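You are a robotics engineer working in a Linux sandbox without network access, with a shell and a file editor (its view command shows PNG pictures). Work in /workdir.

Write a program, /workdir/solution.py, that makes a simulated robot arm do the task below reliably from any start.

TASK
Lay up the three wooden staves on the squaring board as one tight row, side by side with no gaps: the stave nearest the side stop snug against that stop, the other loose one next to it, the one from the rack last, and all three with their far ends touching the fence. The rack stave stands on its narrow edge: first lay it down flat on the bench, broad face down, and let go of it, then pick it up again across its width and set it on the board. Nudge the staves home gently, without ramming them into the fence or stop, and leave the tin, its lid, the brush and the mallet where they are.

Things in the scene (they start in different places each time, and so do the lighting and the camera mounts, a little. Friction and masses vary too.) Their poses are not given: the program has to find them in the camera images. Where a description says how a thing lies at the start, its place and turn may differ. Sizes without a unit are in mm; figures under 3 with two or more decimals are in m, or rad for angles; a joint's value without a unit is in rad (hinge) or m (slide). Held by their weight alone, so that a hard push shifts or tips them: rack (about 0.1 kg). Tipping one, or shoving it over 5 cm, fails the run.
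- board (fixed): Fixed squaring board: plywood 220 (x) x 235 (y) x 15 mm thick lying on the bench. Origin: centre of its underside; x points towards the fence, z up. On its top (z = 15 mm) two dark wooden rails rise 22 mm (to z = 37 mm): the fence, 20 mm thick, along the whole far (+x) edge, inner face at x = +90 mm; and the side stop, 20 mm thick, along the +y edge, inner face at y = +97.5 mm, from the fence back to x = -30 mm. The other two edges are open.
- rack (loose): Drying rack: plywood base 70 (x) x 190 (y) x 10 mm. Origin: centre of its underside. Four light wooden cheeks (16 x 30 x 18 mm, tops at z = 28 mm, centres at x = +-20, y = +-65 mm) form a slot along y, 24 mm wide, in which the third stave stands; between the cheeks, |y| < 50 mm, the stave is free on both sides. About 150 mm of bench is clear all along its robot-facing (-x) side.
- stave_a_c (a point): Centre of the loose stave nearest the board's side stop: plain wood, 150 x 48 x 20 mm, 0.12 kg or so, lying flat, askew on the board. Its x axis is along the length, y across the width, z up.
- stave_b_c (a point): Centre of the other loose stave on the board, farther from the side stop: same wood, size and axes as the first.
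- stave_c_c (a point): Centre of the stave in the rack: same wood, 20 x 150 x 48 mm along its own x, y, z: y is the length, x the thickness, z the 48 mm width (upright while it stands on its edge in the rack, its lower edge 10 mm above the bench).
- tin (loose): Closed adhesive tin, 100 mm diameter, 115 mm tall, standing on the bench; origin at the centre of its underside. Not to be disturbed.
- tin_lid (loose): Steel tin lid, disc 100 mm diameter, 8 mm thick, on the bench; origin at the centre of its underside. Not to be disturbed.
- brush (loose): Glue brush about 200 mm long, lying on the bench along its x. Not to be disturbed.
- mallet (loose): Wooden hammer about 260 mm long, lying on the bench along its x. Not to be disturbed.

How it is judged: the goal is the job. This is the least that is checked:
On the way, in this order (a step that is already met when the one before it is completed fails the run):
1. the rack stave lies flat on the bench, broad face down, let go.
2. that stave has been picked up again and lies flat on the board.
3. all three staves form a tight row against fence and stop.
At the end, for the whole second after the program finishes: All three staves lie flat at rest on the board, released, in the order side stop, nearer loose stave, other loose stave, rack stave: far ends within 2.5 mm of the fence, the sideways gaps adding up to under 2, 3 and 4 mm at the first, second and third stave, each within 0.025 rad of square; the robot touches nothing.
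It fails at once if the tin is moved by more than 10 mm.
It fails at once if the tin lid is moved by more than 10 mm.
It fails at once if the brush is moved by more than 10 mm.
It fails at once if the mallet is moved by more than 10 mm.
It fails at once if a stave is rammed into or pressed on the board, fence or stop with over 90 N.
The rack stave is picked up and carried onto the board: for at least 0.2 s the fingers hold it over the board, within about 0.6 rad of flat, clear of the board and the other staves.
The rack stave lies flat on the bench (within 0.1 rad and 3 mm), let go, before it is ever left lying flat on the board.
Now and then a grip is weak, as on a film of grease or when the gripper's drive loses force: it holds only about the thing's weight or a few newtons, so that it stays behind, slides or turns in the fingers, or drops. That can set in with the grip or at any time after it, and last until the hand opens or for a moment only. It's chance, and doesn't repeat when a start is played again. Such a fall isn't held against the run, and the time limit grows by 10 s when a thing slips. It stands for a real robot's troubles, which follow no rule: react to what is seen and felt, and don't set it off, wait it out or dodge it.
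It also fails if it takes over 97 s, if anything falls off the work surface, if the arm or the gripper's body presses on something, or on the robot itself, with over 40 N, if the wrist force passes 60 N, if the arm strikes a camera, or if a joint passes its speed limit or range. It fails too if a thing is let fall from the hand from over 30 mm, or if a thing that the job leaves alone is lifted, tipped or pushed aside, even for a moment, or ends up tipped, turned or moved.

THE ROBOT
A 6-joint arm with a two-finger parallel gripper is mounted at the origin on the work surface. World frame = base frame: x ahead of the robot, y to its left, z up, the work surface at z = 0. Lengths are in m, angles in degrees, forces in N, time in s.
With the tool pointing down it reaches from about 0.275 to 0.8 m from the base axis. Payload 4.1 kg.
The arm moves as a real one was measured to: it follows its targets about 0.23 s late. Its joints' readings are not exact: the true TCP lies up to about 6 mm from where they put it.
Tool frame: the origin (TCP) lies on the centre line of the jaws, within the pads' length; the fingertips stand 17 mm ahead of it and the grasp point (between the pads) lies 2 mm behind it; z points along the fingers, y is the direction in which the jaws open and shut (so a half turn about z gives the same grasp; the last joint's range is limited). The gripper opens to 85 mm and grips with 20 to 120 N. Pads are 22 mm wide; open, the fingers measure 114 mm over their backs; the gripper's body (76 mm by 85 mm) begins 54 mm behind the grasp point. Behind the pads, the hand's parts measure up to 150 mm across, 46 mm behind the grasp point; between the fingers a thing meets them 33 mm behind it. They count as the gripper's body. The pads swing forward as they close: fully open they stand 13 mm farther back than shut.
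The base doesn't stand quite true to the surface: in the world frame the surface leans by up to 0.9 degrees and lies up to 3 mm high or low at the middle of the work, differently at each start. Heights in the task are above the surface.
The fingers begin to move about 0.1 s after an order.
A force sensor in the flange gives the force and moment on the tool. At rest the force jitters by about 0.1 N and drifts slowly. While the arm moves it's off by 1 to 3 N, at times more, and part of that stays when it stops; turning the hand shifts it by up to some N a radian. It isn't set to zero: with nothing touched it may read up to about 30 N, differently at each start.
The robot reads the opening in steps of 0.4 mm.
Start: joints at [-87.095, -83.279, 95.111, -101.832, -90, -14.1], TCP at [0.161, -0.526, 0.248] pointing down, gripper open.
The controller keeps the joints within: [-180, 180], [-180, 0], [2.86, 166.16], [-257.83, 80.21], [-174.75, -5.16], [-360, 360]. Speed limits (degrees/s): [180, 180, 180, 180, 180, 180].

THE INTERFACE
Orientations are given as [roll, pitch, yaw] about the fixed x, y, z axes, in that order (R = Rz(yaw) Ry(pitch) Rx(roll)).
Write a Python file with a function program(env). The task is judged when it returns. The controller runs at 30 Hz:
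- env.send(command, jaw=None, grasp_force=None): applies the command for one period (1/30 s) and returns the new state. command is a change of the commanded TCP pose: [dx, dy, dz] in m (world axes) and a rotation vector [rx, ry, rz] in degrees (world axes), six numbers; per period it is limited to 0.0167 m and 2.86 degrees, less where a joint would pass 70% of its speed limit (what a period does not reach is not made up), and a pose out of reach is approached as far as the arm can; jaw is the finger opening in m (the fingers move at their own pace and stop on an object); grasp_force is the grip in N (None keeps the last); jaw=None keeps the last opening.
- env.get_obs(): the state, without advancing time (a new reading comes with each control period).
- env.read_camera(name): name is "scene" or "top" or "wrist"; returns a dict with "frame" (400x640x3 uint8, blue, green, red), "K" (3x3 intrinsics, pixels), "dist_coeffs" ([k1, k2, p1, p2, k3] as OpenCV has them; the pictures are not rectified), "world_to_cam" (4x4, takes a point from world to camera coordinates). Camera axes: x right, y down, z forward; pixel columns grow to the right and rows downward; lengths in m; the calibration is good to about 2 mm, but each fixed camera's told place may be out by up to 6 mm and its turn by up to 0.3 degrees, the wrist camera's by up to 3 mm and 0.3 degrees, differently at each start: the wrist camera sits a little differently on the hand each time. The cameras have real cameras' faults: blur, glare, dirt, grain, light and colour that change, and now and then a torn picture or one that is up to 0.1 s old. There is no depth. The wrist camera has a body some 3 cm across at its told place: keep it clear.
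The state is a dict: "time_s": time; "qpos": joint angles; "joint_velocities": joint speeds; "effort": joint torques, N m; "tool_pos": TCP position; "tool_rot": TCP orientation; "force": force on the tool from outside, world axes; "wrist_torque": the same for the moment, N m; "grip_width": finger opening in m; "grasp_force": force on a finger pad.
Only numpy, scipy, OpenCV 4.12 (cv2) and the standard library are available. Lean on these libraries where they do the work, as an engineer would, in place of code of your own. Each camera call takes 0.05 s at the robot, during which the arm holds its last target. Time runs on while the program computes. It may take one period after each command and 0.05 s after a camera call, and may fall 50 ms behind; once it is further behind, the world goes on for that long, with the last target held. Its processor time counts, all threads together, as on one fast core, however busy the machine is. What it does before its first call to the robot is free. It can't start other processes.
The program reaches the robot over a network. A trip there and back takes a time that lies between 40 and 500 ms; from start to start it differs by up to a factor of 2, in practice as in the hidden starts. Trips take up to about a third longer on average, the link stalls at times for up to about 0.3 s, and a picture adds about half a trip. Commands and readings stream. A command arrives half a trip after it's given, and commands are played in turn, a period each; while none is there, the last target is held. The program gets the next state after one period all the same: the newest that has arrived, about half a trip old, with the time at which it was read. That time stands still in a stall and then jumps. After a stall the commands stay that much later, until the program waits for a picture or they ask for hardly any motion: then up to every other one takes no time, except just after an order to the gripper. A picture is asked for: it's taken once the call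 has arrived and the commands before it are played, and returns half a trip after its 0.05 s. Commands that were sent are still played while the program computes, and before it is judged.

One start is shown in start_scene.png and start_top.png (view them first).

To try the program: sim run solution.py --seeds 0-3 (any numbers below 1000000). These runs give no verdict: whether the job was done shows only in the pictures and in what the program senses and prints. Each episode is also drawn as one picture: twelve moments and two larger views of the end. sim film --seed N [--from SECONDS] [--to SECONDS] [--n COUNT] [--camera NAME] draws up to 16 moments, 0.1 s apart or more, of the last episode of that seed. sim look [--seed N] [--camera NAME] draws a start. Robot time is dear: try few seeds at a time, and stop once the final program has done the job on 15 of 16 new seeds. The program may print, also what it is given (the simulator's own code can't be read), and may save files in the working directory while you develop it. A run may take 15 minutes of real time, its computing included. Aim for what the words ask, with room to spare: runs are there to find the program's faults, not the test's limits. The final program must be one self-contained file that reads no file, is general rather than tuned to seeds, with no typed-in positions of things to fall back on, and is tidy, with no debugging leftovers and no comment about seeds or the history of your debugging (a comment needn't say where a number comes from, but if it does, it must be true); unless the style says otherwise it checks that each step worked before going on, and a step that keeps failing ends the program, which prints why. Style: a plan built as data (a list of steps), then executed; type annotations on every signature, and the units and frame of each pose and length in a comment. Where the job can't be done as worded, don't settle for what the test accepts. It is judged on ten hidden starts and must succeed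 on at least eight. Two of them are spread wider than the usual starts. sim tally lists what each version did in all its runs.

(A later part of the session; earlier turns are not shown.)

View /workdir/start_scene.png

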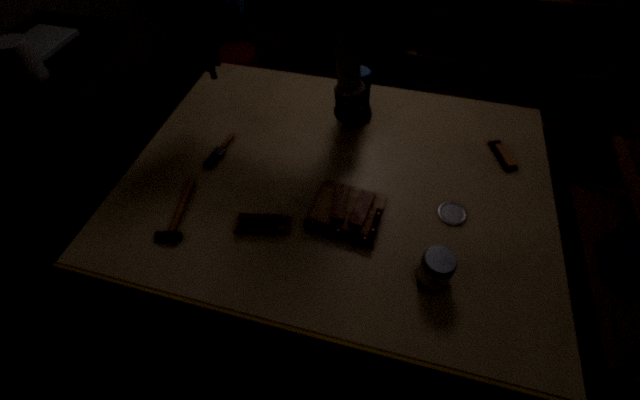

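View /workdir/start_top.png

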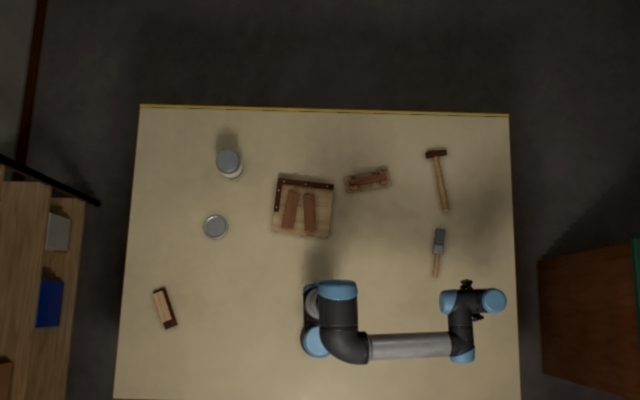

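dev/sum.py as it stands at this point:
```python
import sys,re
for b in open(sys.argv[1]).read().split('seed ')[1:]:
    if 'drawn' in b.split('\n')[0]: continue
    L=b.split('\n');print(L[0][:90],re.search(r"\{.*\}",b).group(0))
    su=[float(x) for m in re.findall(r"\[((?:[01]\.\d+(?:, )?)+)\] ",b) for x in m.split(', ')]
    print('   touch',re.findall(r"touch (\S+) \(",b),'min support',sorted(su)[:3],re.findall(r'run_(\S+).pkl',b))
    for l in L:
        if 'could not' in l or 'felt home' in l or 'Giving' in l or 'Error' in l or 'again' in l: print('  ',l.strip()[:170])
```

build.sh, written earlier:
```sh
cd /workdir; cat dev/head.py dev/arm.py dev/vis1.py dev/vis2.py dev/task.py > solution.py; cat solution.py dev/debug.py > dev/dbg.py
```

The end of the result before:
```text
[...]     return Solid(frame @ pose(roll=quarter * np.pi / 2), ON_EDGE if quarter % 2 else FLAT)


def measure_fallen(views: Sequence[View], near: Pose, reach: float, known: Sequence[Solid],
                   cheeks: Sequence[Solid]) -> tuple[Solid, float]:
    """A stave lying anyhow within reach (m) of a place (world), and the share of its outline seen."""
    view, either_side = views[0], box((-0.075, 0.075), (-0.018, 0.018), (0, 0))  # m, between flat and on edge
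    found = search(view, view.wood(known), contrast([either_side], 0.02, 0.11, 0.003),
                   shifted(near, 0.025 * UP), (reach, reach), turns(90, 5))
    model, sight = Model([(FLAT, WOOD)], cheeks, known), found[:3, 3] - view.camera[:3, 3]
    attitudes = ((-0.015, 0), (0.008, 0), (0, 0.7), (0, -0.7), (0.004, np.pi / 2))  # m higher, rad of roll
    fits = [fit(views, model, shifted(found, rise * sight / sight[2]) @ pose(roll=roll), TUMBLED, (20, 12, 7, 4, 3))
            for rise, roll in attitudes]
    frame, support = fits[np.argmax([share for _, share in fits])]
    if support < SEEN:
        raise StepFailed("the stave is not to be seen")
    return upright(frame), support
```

```bash
cd /workdir && (sim run dev/dbg.py --seeds 2001,2004 > r1.log 2>&1; python3 dev/sum.py r1.log; tail -5 r1.log)
```

```text
2001: ran (75.73 s, 1.54 s of it while the program computed) {'wrist_N': 15.04, 'joint_speed': 0.51}
   touch ['1.5', '0.7', '1.5', '-1.4', '0.5', '1.4'] min support [0.7, 0.71, 0.77] ['0.69_-0.13']
   The row was felt home against fence and stop; gaps seen: 0.2 mm at the fence, -0.0 mm sideways.
2004: ran (71.07 s, 1.42 s of it while the program computed) {'wrist_N': 13.63, 'joint_speed': 0.58}
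   touch ['0.8', '0.2', '1.2', '-0.4', '0.1', '0.7'] min support [0.52, 0.56, 0.69] ['0.63_-0.27']
   The row was felt home against fence and stop; gaps seen: 0.3 mm at the fence, -0.3 mm sideways.
    69.6 see that the row is tight [] 
    /workdir/data/run_0.63_-0.27.pkl
seed 2001 drawn, picture: /workdir/pics/film_67_2001.png
seed 2004 drawn, picture: /workdir/pics/film_67_2004.png
2 run
```

```bash
cd /workdir && cat dev/inject.py; cat solution.py dev/inject.py dev/debug.py > dev/inj.py; sim run dev/inj.py --seeds 0,46 > r2.log 2>&1; python3 dev/sum.py r2.log
```

View /workdir/pics/film_67_2004.png

```text

# dev only: leave the stave in awkward places (set down gently), then report a failure, to exercise the recovery
_once=[]
_lay,_set=Job.lay_flat,Job.set_on_board
def _leave(job,place,up=0.0):
    hi=pose((*place[:2,3],job.bench_z+.075),yaw=yaw_of(place))
    job.arm.move(hi@job.grasp,speed=.25);job.arm.move(place@job.grasp,speed=.05);job.arm.settle()
    job.arm.jaw=0.08;job.arm.hold(.5);job.arm.held=None;job.stave=Solid(shifted(place,np.array([.03,-.04,0])),job.stave[1]);_once.append(1)
    raise StepFailed('INJECTED')
def lay(job):
    k=int(round(job.board[0,3]*100))
    s=np.copysign(1,relative(job.rack,job.stave[0])[1,0])
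    if not _once and k==58: _leave(job,job.rack@pose((-.062,0,.024+.004),yaw=s*np.pi/2+.15))
    if not _once and k==55: _leave(job,job.rack@pose((-.01,0,.028+.024+.012),roll=-s*.6,yaw=s*np.pi/2+.1))
    _lay(job)
def setb(job):
    k=int(round(job.board[0,3]*100))
    if not _once and k==45: _leave(job,job.board@pose((-.135,-.05,.031),yaw=.3))
    if not _once and k==59: _leave(job,job.board@pose((-.015,-.07,.031),yaw=-.25))
    if not _once and k==52: _leave(job,job.board@pose((-.02,-.125,.031),yaw=.1))
    _set(job)
PLAN=[Step(s.name,{_lay:lay,_set:setb}.get(s.action,s.action),s.resume_at,s.skip_if) for s in PLAN]
0: ran (82.57 s, 2.02 s of it while the program computed) {'wrist_N': 15.23, 'joint_speed': 0.55}
   touch ['-0.7', '0.0', '1.0', '-0.0', '-0.4', '-1.2'] min support [0.18, 0.44, 0.45] ['0.58_0.24']
   32.8 s: could not lay it flat on the bench and let go: INJECTED.
   36.3 look for the stave again [0.44, 0.18, 1.0, 0.45, 1.0, 1.0] [508.5, -93.1, 28.1, -0.0, 0.0, 100.3] edge bench 4.8
   The row was felt home against fence and stop; gaps seen: 1.0 mm at the fence, 0.9 mm sideways.
46: ran (79.59 s, 2.09 s of it while the program computed) {'wrist_N': 16.83, 'joint_speed': 0.5}
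   touch ['0.6', '-0.8', '0.1', '1.4', '-1.5', '-0.0'] min support [0.3, 0.55, 0.59] ['0.59_0.15']
   47.0 s: could not set it on the board: INJECTED.
   50.1 look for the stave again [0.92, 0.92, 0.91, 0.92, 0.3, 0.8] [581.1, 84.1, 24.2, 0.0, -0.1, -10.8] flat bench 2.6
   The row was felt home against fence and stop; gaps seen: -0.3 mm at the fence, 0.3 mm sideways.
```

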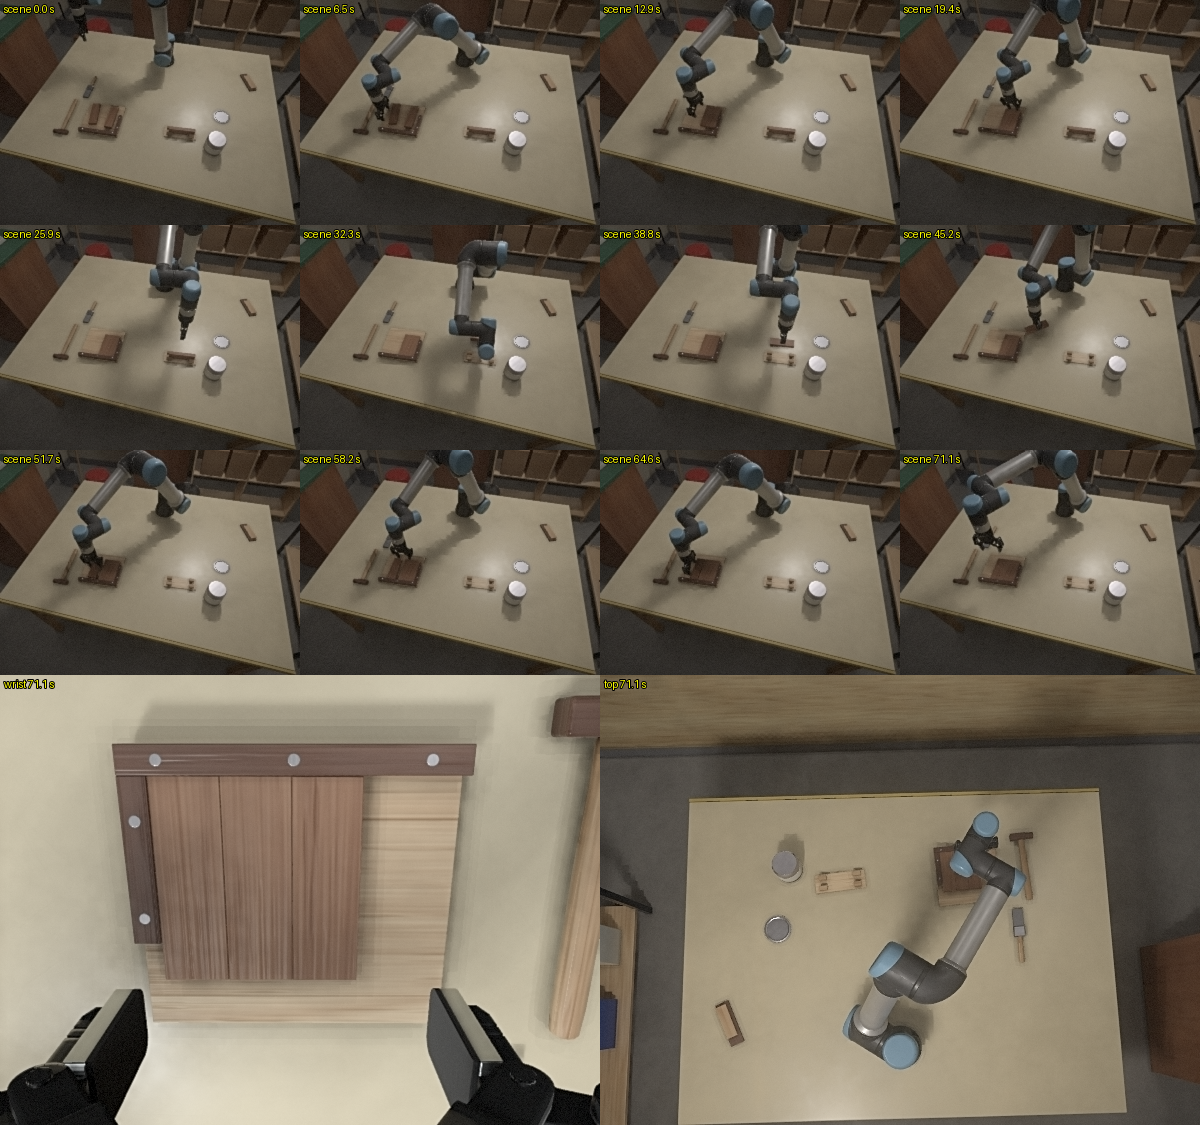

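```bash
cd /workdir && cat dev/head.py dev/arm.py
```

```bash
cd /workdir && cat dev/vis1.py
```

```text
"""Lay up three staves as one tight row on the squaring board.

Units are metres, radians, newtons and seconds. A Pose is a 4x4 matrix that takes points from a
thing's own frame to the world (= robot base) frame, unless its comment names another frame.
A stave's frame has its origin at the centre, x along the length and z up, however it lies.
"""
from __future__ import annotations

import contextlib
import itertools
from collections import Counter
from dataclasses import dataclass
from typing import Any, Callable, NamedTuple, Optional, Sequence

import cv2
import numpy as np
from scipy.optimize import least_squares
from scipy.spatial.transform import Rotation

Vec = np.ndarray
Pose = np.ndarray


class Box(NamedTuple):
    centre: Vec  # m, in the frame of the thing it belongs to
    half: Vec  # m, half sizes along that frame's axes


class Solid(NamedTuple):
    frame: Pose  # world
    shape: Box


# ---------------------------------------------------------------------------------------------
# Geometry of the things (m)
# ---------------------------------------------------------------------------------------------
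LENGTH, WIDTH, THICK = 0.150, 0.048, 0.020  # of a stave
BOARD_TOP, FENCE_X, STOP_Y = 0.015, 0.090, 0.0975  # board frame: deck and the rails' inner faces
RACK_FLOOR = 0.010  # rack frame: top of its base


def box(x: Sequence[float], y: Sequence[float], z: Sequence[float]) -> Box:
    """Box from its (low, high) limits (m) on each axis."""
    limits = np.array([x, y, z], float)
    return Box(limits.mean(1), np.abs(limits[:, 1] - limits[:, 0]) / 2)


# In a stave's frame:
FLAT = box((-LENGTH / 2, LENGTH / 2), (-WIDTH / 2, WIDTH / 2), (-THICK / 2, THICK / 2))
ON_EDGE = box((-LENGTH / 2, LENGTH / 2), (-THICK / 2, THICK / 2), (-WIDTH / 2, WIDTH / 2))
# In the board's frame:
DECK = box((-0.110, 0.110), (-0.1175, 0.1175), (0, BOARD_TOP))
FENCE = box((FENCE_X, 0.110), (-0.1175, 0.1175), (BOARD_TOP, 0.037))
STOP = box((-0.030, FENCE_X), (STOP_Y, 0.1175), (BOARD_TOP, 0.037))
# In the rack's frame:
RACK_BASE = box((-0.035, 0.035), (-0.095, 0.095), (0, RACK_FLOOR))
CHEEKS = [box((x - 0.008, x + 0.008), (y - 0.015, y + 0.015), (RACK_FLOOR, 0.028))
          for x in (-0.020, 0.020) for y in (-0.065, 0.065)]
UP = np.array([0.0, 0.0, 1.0])


class StepFailed(Exception):
    """A step's check did not pass; the message says why."""


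def pose(xyz: Sequence[float] = (0, 0, 0), roll: float = 0, pitch: float = 0, yaw: float = 0) -> Pose:
    """Pose from a position (m) and angles (rad) about the fixed x, y, z axes."""
    matrix = np.eye(4)
    matrix[:3, :3] = Rotation.from_euler("xyz", [roll, pitch, yaw]).as_matrix()
    matrix[:3, 3] = xyz
    return matrix


def twist(delta: Sequence[float]) -> Pose:
    """Pose from six numbers: a position (m), then a rotation vector (rad)."""
    matrix = np.eye(4)
    matrix[:3, :3] = cv2.Rodrigues(np.array(delta[3:], float))[0]
    matrix[:3, 3] = delta[:3]
    return matrix


def shifted(frame: Pose, offset: Vec) -> Pose:
    """The pose moved by an offset (m, world axes)."""
    moved = frame.copy()
    moved[:3, 3] += offset
    return moved


def apply(frame: Pose, points: Any) -> Vec:
    """Points (m) of a frame, expressed in its parent frame."""
    return np.asarray(points, float) @ frame[:3, :3].T + frame[:3, 3]


def relative(base: Pose, frame: Pose) -> Pose:
    """A world pose expressed in the frame `base`."""
    return np.linalg.inv(base) @ frame


def yaw_of(frame: Pose) -> float:
    """Heading (rad) of the frame's x axis about the parent's z."""
    return float(np.arctan2(frame[1, 0], frame[0, 0]))


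def corners(solid: Box) -> Vec:
    """The box's eight corners (m) in its thing's frame."""
    return solid.centre + solid.half * np.array(list(itertools.product((-1, 1), repeat=3)))


def tilt_of(frame: Pose) -> float:
    """Angle (rad) between the frame's z axis and the parent's."""
    return float(np.arccos(np.clip(frame[2, 2], -1, 1)))


def home_y(index: int) -> float:
    """Board frame y (m) of the centre of the stave at this place in the row, 0 being at the stop."""
    return STOP_Y - (index + 0.5) * WIDTH


# ---------------------------------------------------------------------------------------------
# The arm
# ---------------------------------------------------------------------------------------------
PERIOD = 1 / 30  # s
SERVO_LAG = 0.09  # s, each of the two time constants of the arm's lag that moves make up for
RAMP = 11  # periods over which a move gathers and loses speed
FAST, NEAR, PUSH = 0.40, 0.15, 0.05  # m/s: in the open, close to things, sliding a stave
TURN_RATE = np.radians(72)  # rad/s
OPEN = 0.085  # m, widest opening
PAD_HALF = 0.011  # m, half a pad's width along tool x
PAD_THICK, FINGER_THICK = 0.008, 0.0145  # m along tool y: a finger at its tip, and farther back
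GRIP_FORCE, TOUCH_FORCE, BUMP_FORCE = 25.0, 5.0, 15.0  # N
CREEP_TIME, OVERTRAVEL = 12.0, 0.006  # s and m: how long, and how far past its place, a contact is sought
DOWN = pose(roll=np.pi)  # tool pointing down, its x (the camera's side) along the parent's x


def tip_ahead(opening: float) -> float:
    """How far (m) the fingertips stand ahead of the TCP: the pads swing on 57.5 mm links."""
    return float(np.sqrt(0.0575 ** 2 - (opening / 2 - 0.0057) ** 2)) - 0.0398


def coordinates(tool: Pose) -> Vec:
    """Position (m) and roll, pitch, yaw (rad) of a tool pose, counted from pointing down."""
    return np.r_[tool[:3, 3], Rotation.from_matrix((tool @ DOWN)[:3, :3]).as_euler("xyz")]


class Arm:
    """Smooth, force-guarded moves of the TCP; all poses are in the world frame."""

    def __init__(self, env: Any) -> None:
        self.env = env
        self.state = env.get_obs()
        self.target = self.tool  # the commanded pose
        self.unloaded = self.sensed  # N, tool axes: the force reading with nothing touched
        self.jaw = OPEN  # m, the commanded opening
        self.held: Optional[float] = None  # m, the size of what the fingers should be holding

    @property
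    def tool(self) -> Pose:
        """The reported tool pose."""
        return pose(self.state["tool_pos"], *np.radians(self.state["tool_rot"]))

    @property
    def force(self) -> Vec:
        """The force reading (N) in world axes."""
        return np.array(self.state["force"], float)

    @property
    def sensed(self) -> Vec:
        """The force reading (N) in tool axes, where the sensor's offset stays nearly the same."""
        return self.force @ self.tool[:3, :3]

    def send(self, target: Pose) -> None:
        """Command a pose for one period, or as much of the way there as a period allows."""
        step = target[:3, 3] - self.target[:3, 3]
        turn = Rotation.from_matrix(target[:3, :3] @ self.target[:3, :3].T).as_rotvec()
        share = 1 / max(1.0, np.linalg.norm(step) / 0.0165, np.linalg.norm(turn) / np.radians(2.8))
        step, turn = share * step, share * turn
        self.target = shifted(self.target, step)
        self.target[:3, :3] = Rotation.from_rotvec(turn).as_matrix() @ self.target[:3, :3]
        self.state = self.env.send([*step, *np.degrees(turn)], jaw=float(self.jaw), grasp_force=GRIP_FORCE)

    def hold(self, seconds: float) -> None:
        """Keep the present target."""
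        for _ in range(round(seconds / PERIOD)):
            self.send(self.target)

    def settle(self, within: float = 0.0004) -> None:
        """Wait until the TCP is within a distance (m) of its target; make up for a lost motion."""
        goal = self.target
        for _ in range(3):
            for _ in range(40):
                error = relative(goal, self.tool)
                turn = Rotation.from_matrix(error[:3, :3]).magnitude()
                if np.linalg.norm(error[:3, 3]) < within and turn < 4 * within:
                    return
                self.send(goal)
            if np.abs(self.state["joint_velocities"]).max() < 0.5:
                self.target = self.tool
                self.move(goal, speed=PUSH)
        raise StepFailed("the arm does not reach its target")

    def move(self, *path: Pose, speed: float = FAST) -> None:
        """Go through the poses in straight lines with rounded corners, at a speed in m/s."""
        knots = np.array([coordinates(tool) for tool in (self.target, *path)])
        legs = np.diff(knots, axis=0)
        spans = np.maximum(np.linalg.norm(legs[:, :3], axis=1) / speed,
                           np.linalg.norm(legs[:, 3:], axis=1) / TURN_RATE)
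        times = np.r_[0, np.cumsum(np.maximum(spans, PERIOD))]
        ticks = np.arange(-RAMP, np.ceil(times[-1] / PERIOD) + RAMP + 1) * PERIOD
        window = np.sin(np.pi * (np.arange(RAMP) + 0.5) / RAMP)
        route = np.stack([np.convolve(np.interp(ticks, times, column), window / window.sum(), "valid")
                          for column in knots.T], 1)
        velocity = np.gradient(route, PERIOD, axis=0)
        route += 2 * SERVO_LAG * velocity + SERVO_LAG ** 2 * np.gradient(velocity, PERIOD, axis=0)
        recent = [self.sensed]
        for row in route[1:-1]:
            self.send(pose(row[:3], *row[3:]) @ DOWN)
            recent = [*recent[-RAMP:], self.sensed]
            before, now = recent[0] - self.unloaded, recent[-1] - self.unloaded
            if np.linalg.norm(now - before) > BUMP_FORCE and np.linalg.norm(now) > np.linalg.norm(before):
                self.recoil(self.tool[:3, :3] @ now, 0.003)
                raise StepFailed("the hand met an unexpected resistance")
            self.check_grip()
        while not np.allclose(self.target, path[-1], atol=1e-7):
            self.send(path[-1])

    def recoil(self, direction: Vec, distance: float) -> None:
        """Take the target at once to a distance (m) from where the TCP is, along a world direction."""
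        goal = shifted(self.tool, distance * direction / np.linalg.norm(direction))
        for _ in range(6):
            self.send(goal)

    def touch(self, expected: Pose, direction: Vec, margin: float, lead: float) -> Optional[float]:
        """Go along a unit direction (world) until something resists, about at the expected pose.

        It moves steadily until `margin` (m) short, then creeps with the target never more
        than `lead` (m) ahead of the reported TCP, which bounds the force however late the link is.
        Returns how far (m) past the expected pose the contact came, or None if there was none.
        """
        def past(tool: Pose) -> float:
            return float((tool[:3, 3] - expected[:3, 3]) @ direction)

        free = self.force
        self.move(shifted(expected, -margin * direction), speed=PUSH)
        self.hold(0.2)
        rest = self.force if (free - self.force) @ direction < TOUCH_FORCE else free
        for _ in range(round(CREEP_TIME / PERIOD)):
            reached = past(self.tool)
            if (rest - self.force) @ direction > TOUCH_FORCE:
                self.send(shifted(expected, (reached - 0.0005) * direction))
                self.hold(0.25)
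                return reached
            if reached > OVERTRAVEL:
                break
            self.send(shifted(expected, max(past(self.target), reached + lead) * direction))
            self.check_grip()
        return None

    def set_jaw(self, opening: float, speed: float = 0.15) -> None:
        """Bring the fingers to an opening (m) at a speed (m/s), or as far as they go, and wait."""
        start = float(self.state["grip_width"])
        for width in np.linspace(start, opening, 2 + int(abs(opening - start) / speed / PERIOD))[1:]:
            self.jaw = float(width)
            self.send(self.target)
        for _ in range(30):
            if abs(self.state["grip_width"] - opening) < 0.002:
                break
            self.send(self.target)

    def grip(self, size: float) -> None:
        """Close the fingers on a thing of a known size (m), and check that they hold it firmly."""
        self.set_jaw(size + 0.004)
        self.jaw, firm = 0.0, 0
        for _ in range(40):
            self.send(self.target)
            firm = firm + 1 if self.state["grasp_force"] > 0.5 * GRIP_FORCE else 0
            if firm >= 4:
                break
        if abs(self.state["grip_width"] - size) > 0.004:
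            raise StepFailed(f"the fingers closed to {1e3 * self.state['grip_width']:.0f} mm, not on the stave")
        if firm < 4:
            raise StepFailed("the grip is weak")
        self.held = size

    def check_grip(self) -> None:
        """Fail if the fingers have closed past what they should be holding."""
        if self.held is not None and self.state["grip_width"] < self.held - 0.006:
            self.held = None
            raise StepFailed("the stave slipped out of the fingers")

    def picture(self, camera: str) -> dict[str, Any]:
        """Take a picture. The hand touches nothing then, so the force sensor's zero is noted too."""
        shot = self.env.read_camera(camera)
        self.state = self.env.get_obs()
        self.unloaded = self.sensed
        return shot
```

```text

# ---------------------------------------------------------------------------------------------
# Vision: pictures, and the coarse search by templates
# ---------------------------------------------------------------------------------------------
WRIST_FRINGE = (0.992, 1.0, 1.007)  # the wrist lens' magnification of blue, green and red
# Cues: weights on the logarithms of blue, green and red. All but DARK are blind to shadows.
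RED = np.array([0.0, -1.0, 1.0], np.float32)  # a stave against plywood or the bench
PURPLE = np.array([0.7, -1.4, 0.7], np.float32)  # a rail against plywood or the bench
TAN = np.array([-1.0, 0.0, 1.0], np.float32)  # plywood against the bench
DARK = np.array([0.0, -1.0, 0.0], np.float32)
WOOD = RED + 0.5 * PURPLE  # a stave from close by, where it may have a sheen


class View:
    """One picture with its calibration; `fringe` is the lens' magnification of each colour."""

    def __init__(self, shot: dict[str, Any], fringe: Sequence[float] = (1.0, 1.0, 1.0)) -> None:
        self.K = np.array(shot["K"], float)
        self.dist = np.array(shot["dist_coeffs"], float).ravel()
        self.camera = np.linalg.inv(np.array(shot["world_to_cam"], float))  # camera pose, world
        self.fingers: list[Solid] = []  # the parts of the hand that are in the picture
        clean = cv2.medianBlur(np.ascontiguousarray(shot["frame"]), 3).astype(np.float32)
        height, width = clean.shape[:2]
        clean = cv2.merge([
            cv2.warpAffine(channel, cv2.getRotationMatrix2D((width / 2, height / 2), 0, 1 / scale),
                           (width, height), borderMode=cv2.BORDER_REPLICATE)
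            for channel, scale in zip(cv2.split(clean), fringe)])
        floor = 0.04 * float(np.median(clean[::4, ::4])) + 1.0  # calms the logarithm in the darks
        self.colour = np.log(cv2.GaussianBlur(clean, (0, 0), 0.7) + floor)

    def project(self, points: Vec) -> Vec:
        """Pixels (column, row) of world points (m)."""
        if points.size == 0:
            return np.zeros((0, 2))
        local = (points - self.camera[:3, 3]) @ self.camera[:3, :3]
        local[..., 2] = np.maximum(local[..., 2], np.abs(local[..., :2]).max(-1) / 1.5)  # keep it in the lens
        pixels, _ = cv2.projectPoints(local.reshape(-1, 1, 3), np.zeros(3), np.zeros(3), self.K, self.dist)
        return pixels.reshape(*points.shape[:-1], 2)

    def wood(self, known: Sequence[Solid] = (), ground: Optional[Vec] = None) -> Vec:
        """The picture's WOOD cue, with the hand and known solids (world) painted over as background.

        The background is that at a grid of `ground` points (m, world), or else that of the whole picture.
        """
        image = self.colour @ WOOD
        seen = image[::4, ::4] if ground is None else sample(image, self.project(ground))
        background = float(np.percentile(seen, 35))
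        for frame, solid in (*self.fingers, *known):
            hull = cv2.convexHull(self.project(apply(frame, corners(solid))).astype(np.int32))
            cv2.fillConvexPoly(image, hull, background)
        return image


def sample(image: Vec, pixels: Vec) -> Vec:
    """The image's values at a 2-D array of pixels (column, row)."""
    return cv2.remap(image, pixels.astype(np.float32), None, cv2.INTER_LINEAR,
                     borderMode=cv2.BORDER_REPLICATE)


def grid(half_x: float, half_y: float, cell: float) -> Vec:
    """Points (m) of a centred grid in a frame's xy plane; rows run along x, columns along y."""
    nx, ny = round(half_x / cell), round(half_y / cell)
    x, y = np.meshgrid(np.arange(-nx, nx + 1) * cell, np.arange(-ny, ny + 1) * cell, indexing="ij")
    return np.stack([x, y, np.zeros_like(x)], -1)


def template(patches: Sequence[tuple[Box, float]], half: float, cell: float, yaw: float) -> Vec:
    """Plan of boxes painted with their values and turned by yaw (rad), `half` (m) about the origin."""
    points = apply(pose(yaw=-yaw), grid(half, half, cell))[..., :2]
    plan = np.zeros(points.shape[:2], np.float32)
    for (centre, size), value in patches:
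        cover = np.clip((size[:2] - np.abs(points - centre[:2])) / cell + 0.5, 0, 1).prod(-1)
        plan += cover * (value - plan)
    return plan


class Pattern(NamedTuple):
    """Something to look for in a plan view."""
    half: float  # m, half size of the square it takes up
    cell: float  # m per pixel of the plan
    score: Callable[[Vec, float], Vec]  # of each place in a plan, with the pattern turned by a yaw (rad)


def contrast(inside: Sequence[Box], rim: float, half: float, cell: float) -> Pattern:
    """Scores the mean over a rim (m) just inside the boxes' outline less that over a rim just outside."""
    def score(plan: Vec, yaw: float) -> Vec:
        core, body, grown = (template([(Box(centre, size + more), 1.0) for centre, size in inside], half, cell, yaw)
                             for more in (-rim, 0.0, rim))
        inner, outer = body - core, grown - body
        return cv2.matchTemplate(plan, inner / inner.sum() - outer / outer.sum(), cv2.TM_CCORR)
    return Pattern(half, cell, score)


def likeness(patches: Sequence[tuple[Box, float]], half: float, cell: float) -> Pattern:
    """Scores mainly by shape and a little by contrast, so that a thing under glare still wins."""
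    def score(plan: Vec, yaw: float) -> Vec:
        painted = template(patches, half, cell, yaw)
        shape = np.maximum(cv2.matchTemplate(plan, painted, cv2.TM_CCOEFF_NORMED), 0)
        return shape ** 2 * np.sqrt(np.abs(cv2.matchTemplate(plan, painted, cv2.TM_CCOEFF)))
    return Pattern(half, cell, score)


def search(view: View, image: Vec, pattern: Pattern, plane: Pose, reach: tuple[float, float], yaws: Vec,
           allowed: Optional[Callable[[Vec], Vec]] = None) -> Pose:
    """Best pose (world) of a pattern slid and turned (rad) over the picture rectified on a plane.

    The plane's pose is in the world; reach (m, along its x and y) bounds the slide, and `allowed`
    tells which world points may be the answer.
    """
    cell = pattern.cell
    margin, reach_x, reach_y = (round(length / cell) * cell for length in (pattern.half, *reach))
    plan = sample(image, view.project(apply(plane, grid(reach_x + margin, reach_y + margin, cell))))
    places = grid(reach_x, reach_y, cell)
    scores = np.array([pattern.score(plan, yaw) for yaw in yaws])
    if allowed is not None:
        scores[:, ~allowed(apply(plane, places))] = -np.inf
    turn, row, column = np.unravel_index(scores.argmax(), scores.shape)
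    return plane @ pose(places[row, column], yaw=yaws[turn])


def turns(limit: float, step: float) -> Vec:
    """Angles (rad) from -limit to +limit in steps, both given in degrees."""
    return np.radians(np.arange(-limit, limit + step / 2, step))


WORKSPACE, WORK_REACH = pose((0.53, 0, 0)), (0.27, 0.5)  # bench ahead of the arm: centre, half sizes (m)


def in_reach(points: Vec) -> Vec:
    """Which world points (m) the downward tool can work on."""
    radius = np.hypot(points[..., 0], points[..., 1])
    return (radius > 0.30) & (radius < 0.80)


def spot_board(top: View) -> Pose:
    """Rough board pose (world) from the top camera: the dark L of the rails around reddish wood."""
    staves, rise = box((-0.09, 0.06), (-0.06, 0.08), (0, 0)), 0.035 * UP  # m, board frame: where they lie
    pattern = likeness([(DECK, 0.25), (staves, 0.55), (FENCE, 1.0), (STOP, 1.0)], 0.15, 0.005)
    return shifted(search(top, top.colour @ (DARK + 4 * RED), pattern, shifted(WORKSPACE, rise), WORK_REACH,
                          turns(45, 3), in_reach), -rise)


def spot_rack(top: View, board: Pose) -> Pose:
    """Rough rack pose (world) from the top camera: a red bar on a plywood base, off the board."""
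    def off_board(points: Vec) -> Vec:
        return in_reach(points) & (np.linalg.norm(points[..., :2] - board[:2, 3], axis=-1) > 0.19)

    stave, rise = box((-0.012, 0.012), (-0.075, 0.075), (0, 0)), 0.04 * UP  # m, rack frame
    pattern = likeness([(RACK_BASE, 0.4), (stave, 1.0)], 0.11, 0.004)
    return shifted(search(top, top.colour @ RED, pattern, shifted(WORKSPACE, rise), WORK_REACH,
                          turns(56, 4), off_board), -rise)
```

```bash
cd /workdir && sh dev/build.sh; md5sum solution.py; sim run solution.py --seeds 3000-3007 2>&1 | tee f1.log
```

```text
1d09f441403ba867416c49720c5d3e88  solution.py
seed 3000: ran (73.33 s, 1.48 s of it while the program computed)
  peaks (forces smoothed over 0.04 s; joint_speed as a share of its limit): {'wrist_N': 15.98, 'joint_speed': 0.62}
  printed:
    The row was felt home against fence and stop; gaps seen: 0.3 mm at the fence, 0.3 mm sideways.
seed 3001: ran (72.55 s, 1.44 s of it while the program computed)
  peaks (forces smoothed over 0.04 s; joint_speed as a share of its limit): {'wrist_N': 12.56, 'joint_speed': 0.56}
  printed:
    The row was felt home against fence and stop; gaps seen: 0.0 mm at the fence, 1.2 mm sideways.
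seed 3002: ran (72.5 s, 1.51 s of it while the program computed)
  peaks (forces smoothed over 0.04 s; joint_speed as a share of its limit): {'wrist_N': 15.09, 'joint_speed': 0.52}
  printed:
    The row was felt home against fence and stop; gaps seen: 0.0 mm at the fence, 0.6 mm sideways.
seed 3003: ran (69.77 s, 1.42 s of it while the program computed)
  peaks (forces smoothed over 0.04 s; joint_speed as a share of its limit): {'wrist_N': 15.77, 'joint_speed': 0.54}
  printed:
    The row was felt home against fence and stop; gaps seen: -0.1 mm at the fence, 1.8 mm sideways.
seed 3004: ran (68.54 s, 1.51 s of it while the program computed)
  peaks (forces smoothed over 0.04 s; joint_speed as a share of its limit): {'wrist_N': 15.09, 'joint_speed': 0.55}
  printed:
    The row was felt home against fence and stop; gaps seen: 0.2 mm at the fence, 0.8 mm sideways.
seed 3005: ran (75.9 s, 1.48 s of it while the program computed)
  peaks (forces smoothed over 0.04 s; joint_speed as a share of its limit): {'wrist_N': 14.74, 'joint_speed': 0.57}
  printed:
    The row was felt home against fence and stop; gaps seen: 0.0 mm at the fence, 1.9 mm sideways.
seed 3006: ran (71.79 s, 1.47 s of it while the program computed)
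  peaks (forces smoothed over 0.04 s; joint_speed as a share of its limit): {'wrist_N': 16.98, 'joint_speed': 0.53}
  printed:
    The row was felt home against fence and stop; gaps seen: 0.5 mm at the fence, 0.0 mm sideways.
seed 3007: ran (69.49 s, 1.43 s of it while the program computed)
  peaks (forces smoothed over 0.04 s; joint_speed as a share of its limit): {'wrist_N': 13.51, 'joint_speed': 0.53}
  printed:
    The row was felt home against fence and stop; gaps seen: 0.0 mm at the fence, -0.3 mm sideways.
seed 3000 drawn, picture: /workdir/pics/film_77_3000.png
seed 3001 drawn, picture: /workdir/pics/film_77_3001.png
seed 3002 drawn, picture: /workdir/pics/film_77_3002.png
seed 3003 drawn, picture: /workdir/pics/film_77_3003.png
seed 3004 drawn, picture: /workdir/pics/film_77_3004.png
seed 3005 drawn, picture: /workdir/pics/film_77_3005.png
seed 3006 drawn, picture: /workdir/pics/film_77_3006.png
seed 3007 drawn, picture: /workdir/pics/film_77_3007.png
8 run
```

```bash
cd /workdir && sim run solution.py --seeds 3008-3015 2>&1 | tee f2.log
```

```text
seed 3008: ran (68.94 s, 1.52 s of it while the program computed)
  peaks (forces smoothed over 0.04 s; joint_speed as a share of its limit): {'wrist_N': 15.29, 'joint_speed': 0.59}
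  printed:
    The row was felt home against fence and stop; gaps seen: -0.0 mm at the fence, -0.4 mm sideways.
seed 3009: ran (69.79 s, 1.46 s of it while the program computed)
  peaks (forces smoothed over 0.04 s; joint_speed as a share of its limit): {'wrist_N': 13.93, 'joint_speed': 0.5}
  printed:
    The row was felt home against fence and stop; gaps seen: -0.1 mm at the fence, -0.0 mm sideways.
seed 3010: ran (73.31 s, 1.5 s of it while the program computed)
  peaks (forces smoothed over 0.04 s; joint_speed as a share of its limit): {'wrist_N': 15.41, 'joint_speed': 0.55}
  printed:
    The row was felt home against fence and stop; gaps seen: -0.2 mm at the fence, -0.4 mm sideways.
seed 3011: ran (73.07 s, 1.52 s of it while the program computed)
  peaks (forces smoothed over 0.04 s; joint_speed as a share of its limit): {'wrist_N': 17.04, 'joint_speed': 0.54}
  printed:
    The row was felt home against fence and stop; gaps seen: 0.0 mm at the fence, 0.4 mm sideways.
seed 3012: ran (69.56 s, 1.45 s of it while the program computed)
  peaks (forces smoothed over 0.04 s; joint_speed as a share of its limit): {'wrist_N': 14.06, 'joint_speed': 0.53}
  printed:
    The row was felt home against fence and stop; gaps seen: 0.2 mm at the fence, -0.2 mm sideways.
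seed 3013: ran (74.15 s, 1.48 s of it while the program computed)
  peaks (forces smoothed over 0.04 s; joint_speed as a share of its limit): {'wrist_N': 14.73, 'joint_speed': 0.53}
  printed:
    The row was felt home against fence and stop; gaps seen: -0.2 mm at the fence, -0.2 mm sideways.
seed 3014: ran (81.44 s, 2.05 s of it while the program computed)
  peaks (forces smoothed over 0.04 s; joint_speed as a share of its limit): {'wrist_N': 11.14, 'joint_speed': 0.51}
  printed:
    44.5 s: could not pick it up across its width: the stave slipped out of the fingers.
    The row was felt home against fence and stop; gaps seen: -0.1 mm at the fence, -0.0 mm sideways.
seed 3015: ran (70.94 s, 1.48 s of it while the program computed)
  peaks (forces smoothed over 0.04 s; joint_speed as a share of its limit): {'wrist_N': 14.78, 'joint_speed': 0.61}
  printed:
    The row was felt home against fence and stop; gaps seen: -0.2 mm at the fence, 0.9 mm sideways.
seed 3008 drawn, picture: /workdir/pics/film_85_3008.png
seed 3009 drawn, picture: /workdir/pics/film_85_3009.png
seed 3010 drawn, picture: /workdir/pics/film_85_3010.png
seed 3011 drawn, picture: /workdir/pics/film_85_3011.png
seed 3012 drawn, picture: /workdir/pics/film_85_3012.png
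seed 3013 drawn, picture: /workdir/pics/film_85_3013.png
seed 3014 drawn, picture: /workdir/pics/film_85_3014.png
seed 3015 drawn, picture: /workdir/pics/film_85_3015.png
8 run
```

```bash
cd /workdir && cat > dev/mont.py <<'E'
import cv2,glob,numpy as np
ims=[cv2.imread(glob.glob(f'pics/film_*_{s}.png')[0]) for s in range(3000,3016)]
print(ims[0].shape)
def lab(i,s): cv2.putText(i,str(s),(5,i.shape[0]-8),0,.7,(0,255,255),2); return i
for h in (0,1):
    t=[lab(i[715:1040,80:520].copy(),3000+8*h+k) for k,i in enumerate(ims[8*h:8*h+8])]
    cv2.imwrite(f'ends{h}.png',np.vstack([np.hstack(t[:4]),np.hstack(t[4:])]))
t=[]
for k,i in enumerate(ims):
    a=cv2.cvtColor(i[0:225,0:300],6).astype(float);b=cv2.cvtColor(i[450:675,900:1200],6).astype(float)
    b*=np.median(a)/np.median(b)
    o=np.clip(np.dstack([a,a,b])*150/np.median(a[80:180,60:240]),0,255).astype(np.uint8)
    t.append(lab(cv2.resize(o[40:200,20:290],None,fx=1.7,fy=1.7,interpolation=cv2.INTER_CUBIC),3000+k))
cv2.imwrite('diff.png',np.vstack([np.hstack(t[r*4:r*4+4]) for r in range(4)]))
E
python3 dev/mont.py; sim film --seed 3014 --from 41.5 --to 46.5 --n 12; sim tally | tail -30
```

View /workdir/ends0.png

View /workdir/ends1.png

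View /workdir/diff.png

```text
(1125, 1200, 3)
picture: /workdir/pics/part_5_3014.png
versions 1-7: 27 runs
version 8, dev/dbg.py: 4 runs, on seeds 7,29,59,78; peak wrist force 16 N, highest fall 0 mm, largest shift of a thing to be left alone 0 mm
version 9, dev/inj.py: 1 runs, on seeds 35; peak wrist force 56 N, highest fall 7 mm, largest shift of a thing to be left alone 14 mm
version 10, dev/dbg.py: 6 runs, on seeds 7-8,26,37,65,109; peak wrist force 18 N, highest fall 0 mm, largest shift of a thing to be left alone 0 mm
version 11, dev/inj.py: 3 runs, on seeds 0,11,46; peak wrist force 18 N, highest fall 2 mm, largest shift of a thing to be left alone 0 mm
version 12, solution.py: 8 runs, on seeds 1000-1007; peak wrist force 18 N, highest fall 0 mm, largest shift of a thing to be left alone 0 mm
version 13, dev/dbg1.py: 2 runs, on seeds 1005,1007; peak wrist force 17 N, highest fall 0 mm, largest shift of a thing to be left alone 0 mm
version 14, dev/dbg.py: 4 runs, on seeds 123,150,1005,1007; peak wrist force 19 N, highest fall 0 mm, largest shift of a thing to be left alone 0 mm
version 15, solution.py: 8 runs, on seeds 2000-2007; peak wrist force 17 N, highest fall 0 mm, largest shift of a thing to be left alone 0 mm
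version 16, dev/dbg1.py: 2 runs, on seeds 2001,2004; peak wrist force 43 N, highest fall 0 mm, largest shift of a thing to be left alone 0 mm
version 17, dev/dbg.py: 2 runs, on seeds 2001,2004; peak wrist force 15 N, highest fall 0 mm, largest shift of a thing to be left alone 0 mm
version 18, dev/inj.py: 2 runs, on seeds 0,46; peak wrist force 17 N, highest fall 2 mm, largest shift of a thing to be left alone 0 mm
version 19, solution.py as it stands: 16 runs, on seeds 3000-3015; peak wrist force 17 N, highest fall 0 mm, largest shift of a thing to be left alone 0 mm
```

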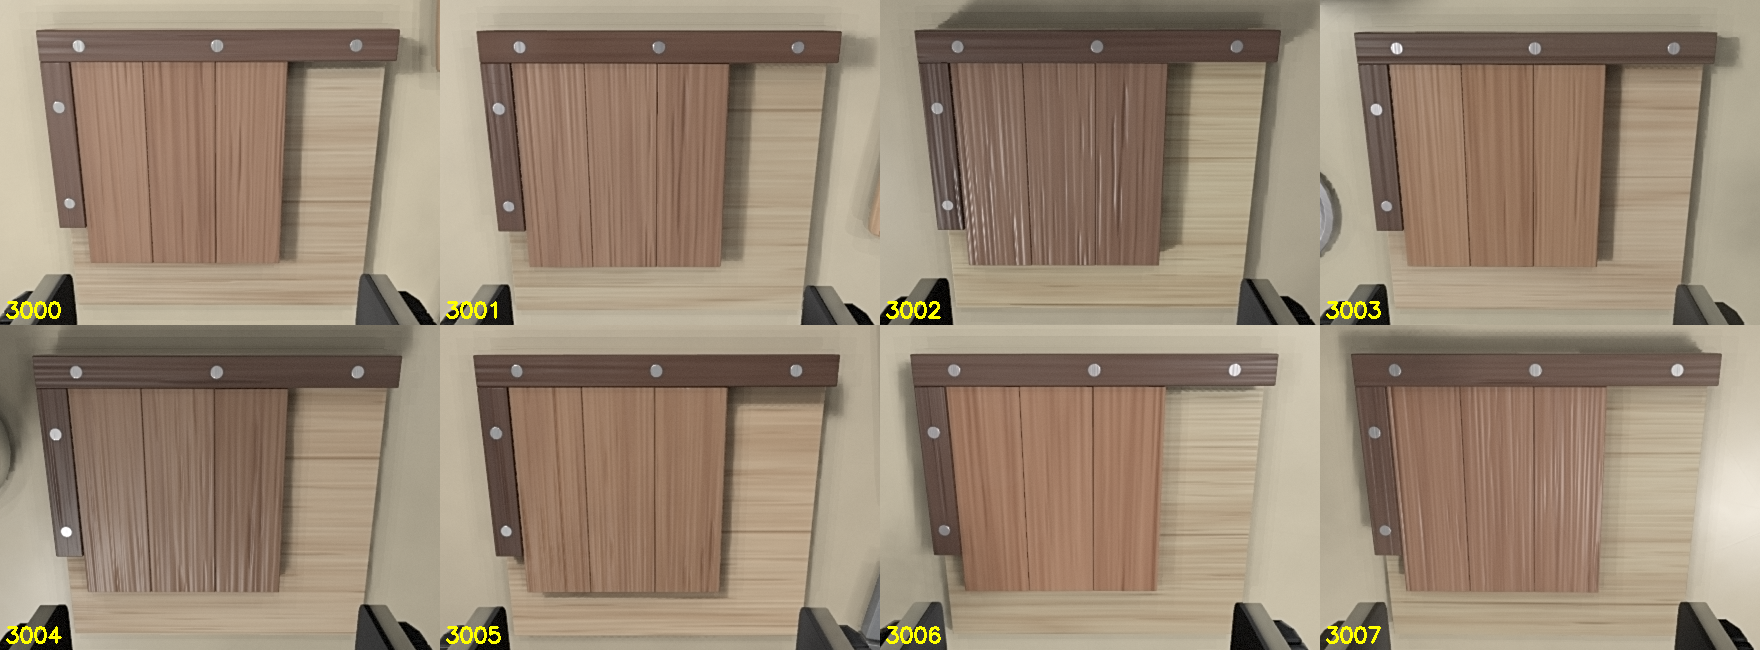

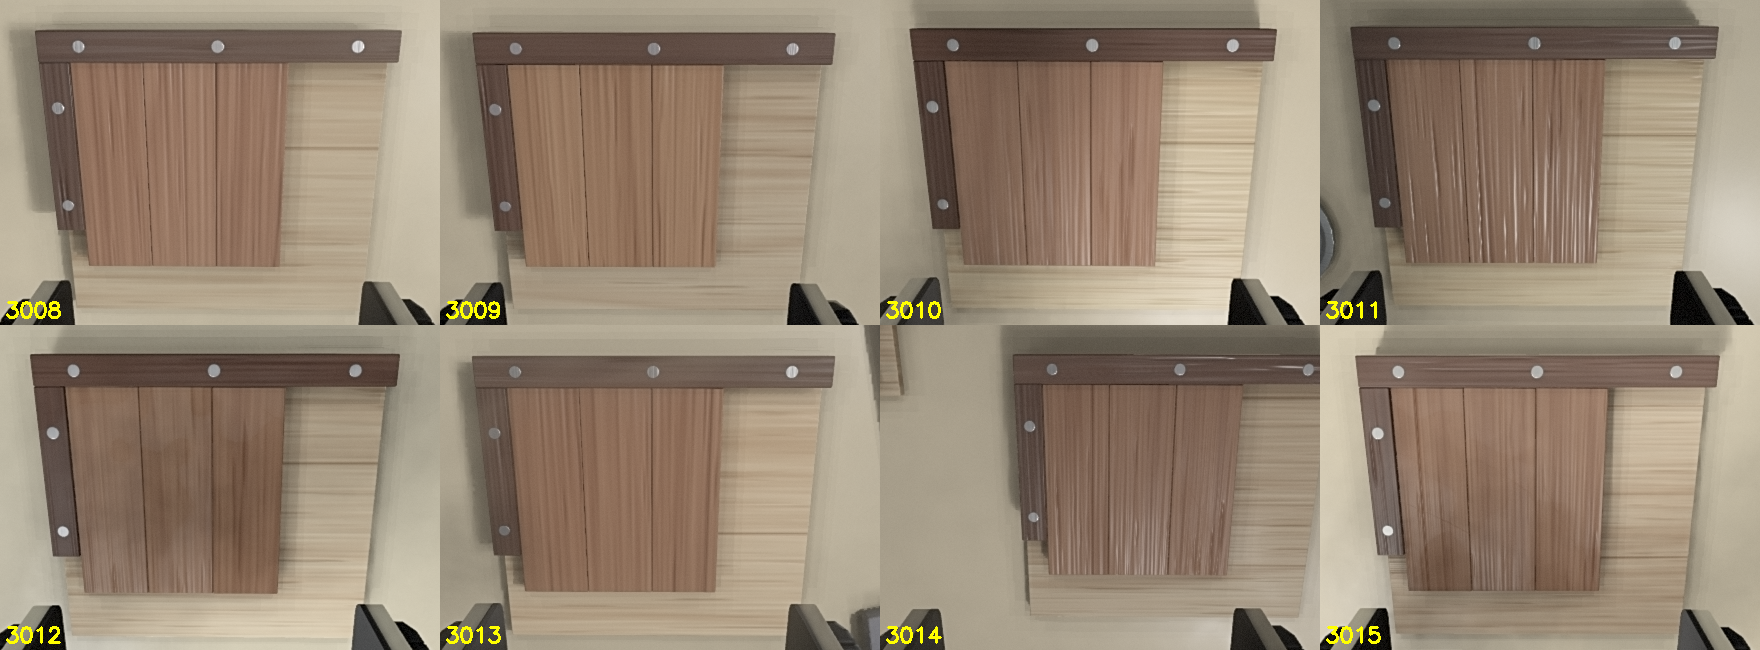

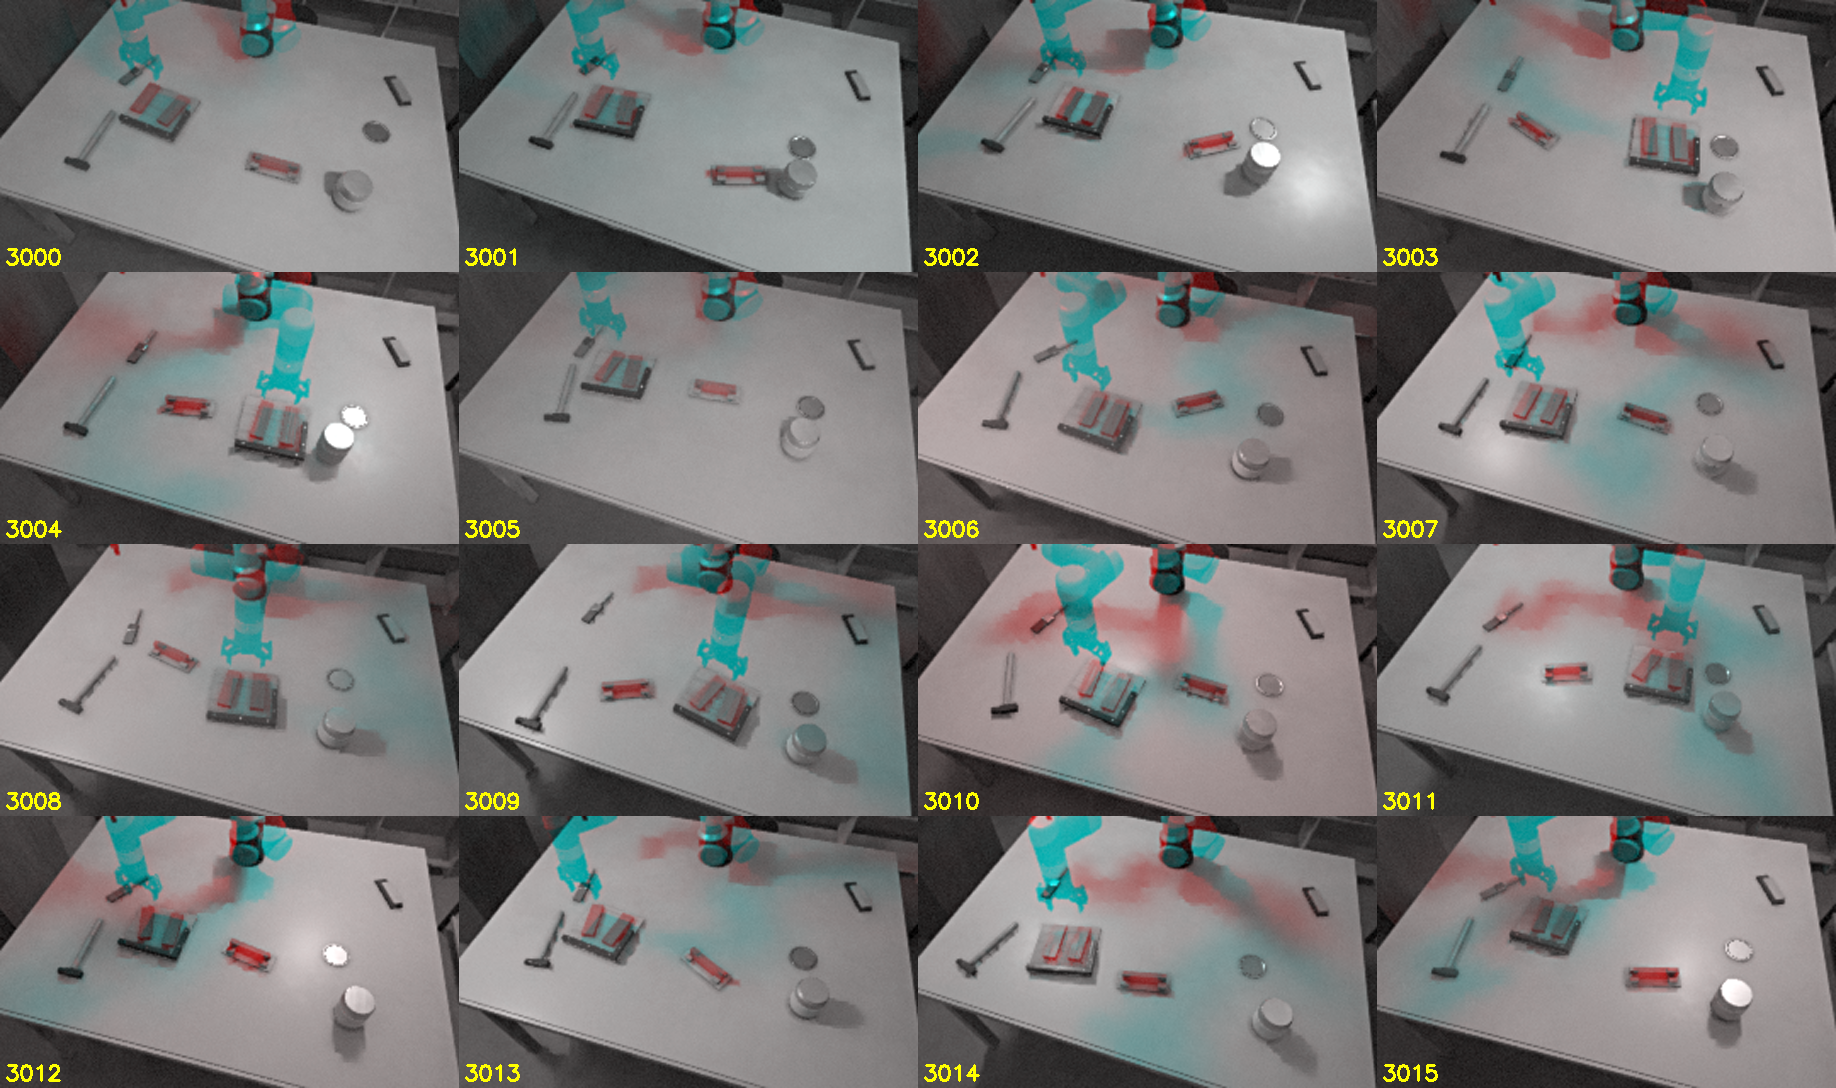

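View /workdir/pics/part_5_3014.png

```bash
cd /workdir && md5sum solution.py; grep -nE "seed|debug|pickle|open\(|TODO" solution.py; sim tally --help 2>&1 | head; sim tally | head -5
```

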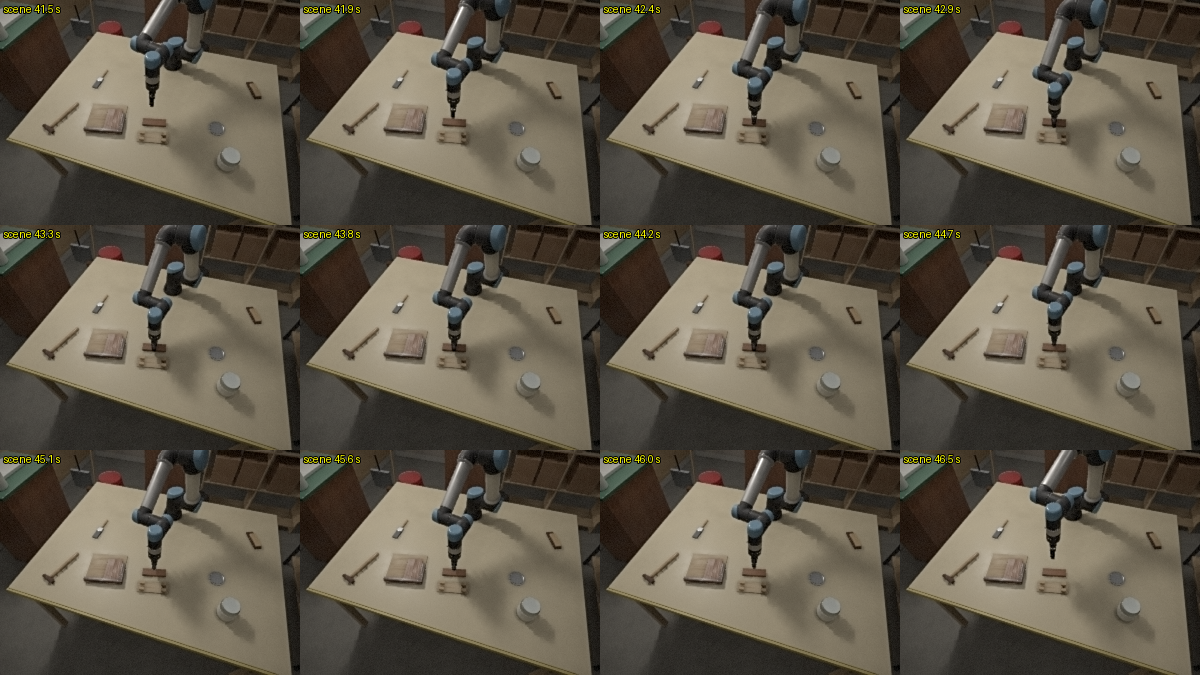

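```text
1d09f441403ba867416c49720c5d3e88  solution.py
usage: sim tally [-h] [program]

positional arguments:
  program

options:
  -h, --help  show this help message and exit
versions 1-7: 27 runs
version 8, dev/dbg.py: 4 runs, on seeds 7,29,59,78; peak wrist force 16 N, highest fall 0 mm, largest shift of a thing to be left alone 0 mm
version 9, dev/inj.py: 1 runs, on seeds 35; peak wrist force 56 N, highest fall 7 mm, largest shift of a thing to be left alone 14 mm
version 10, dev/dbg.py: 6 runs, on seeds 7-8,26,37,65,109; peak wrist force 18 N, highest fall 0 mm, largest shift of a thing to be left alone 0 mm
version 11, dev/inj.py: 3 runs, on seeds 0,11,46; peak wrist force 18 N, highest fall 2 mm, largest shift of a thing to be left alone 0 mm
```

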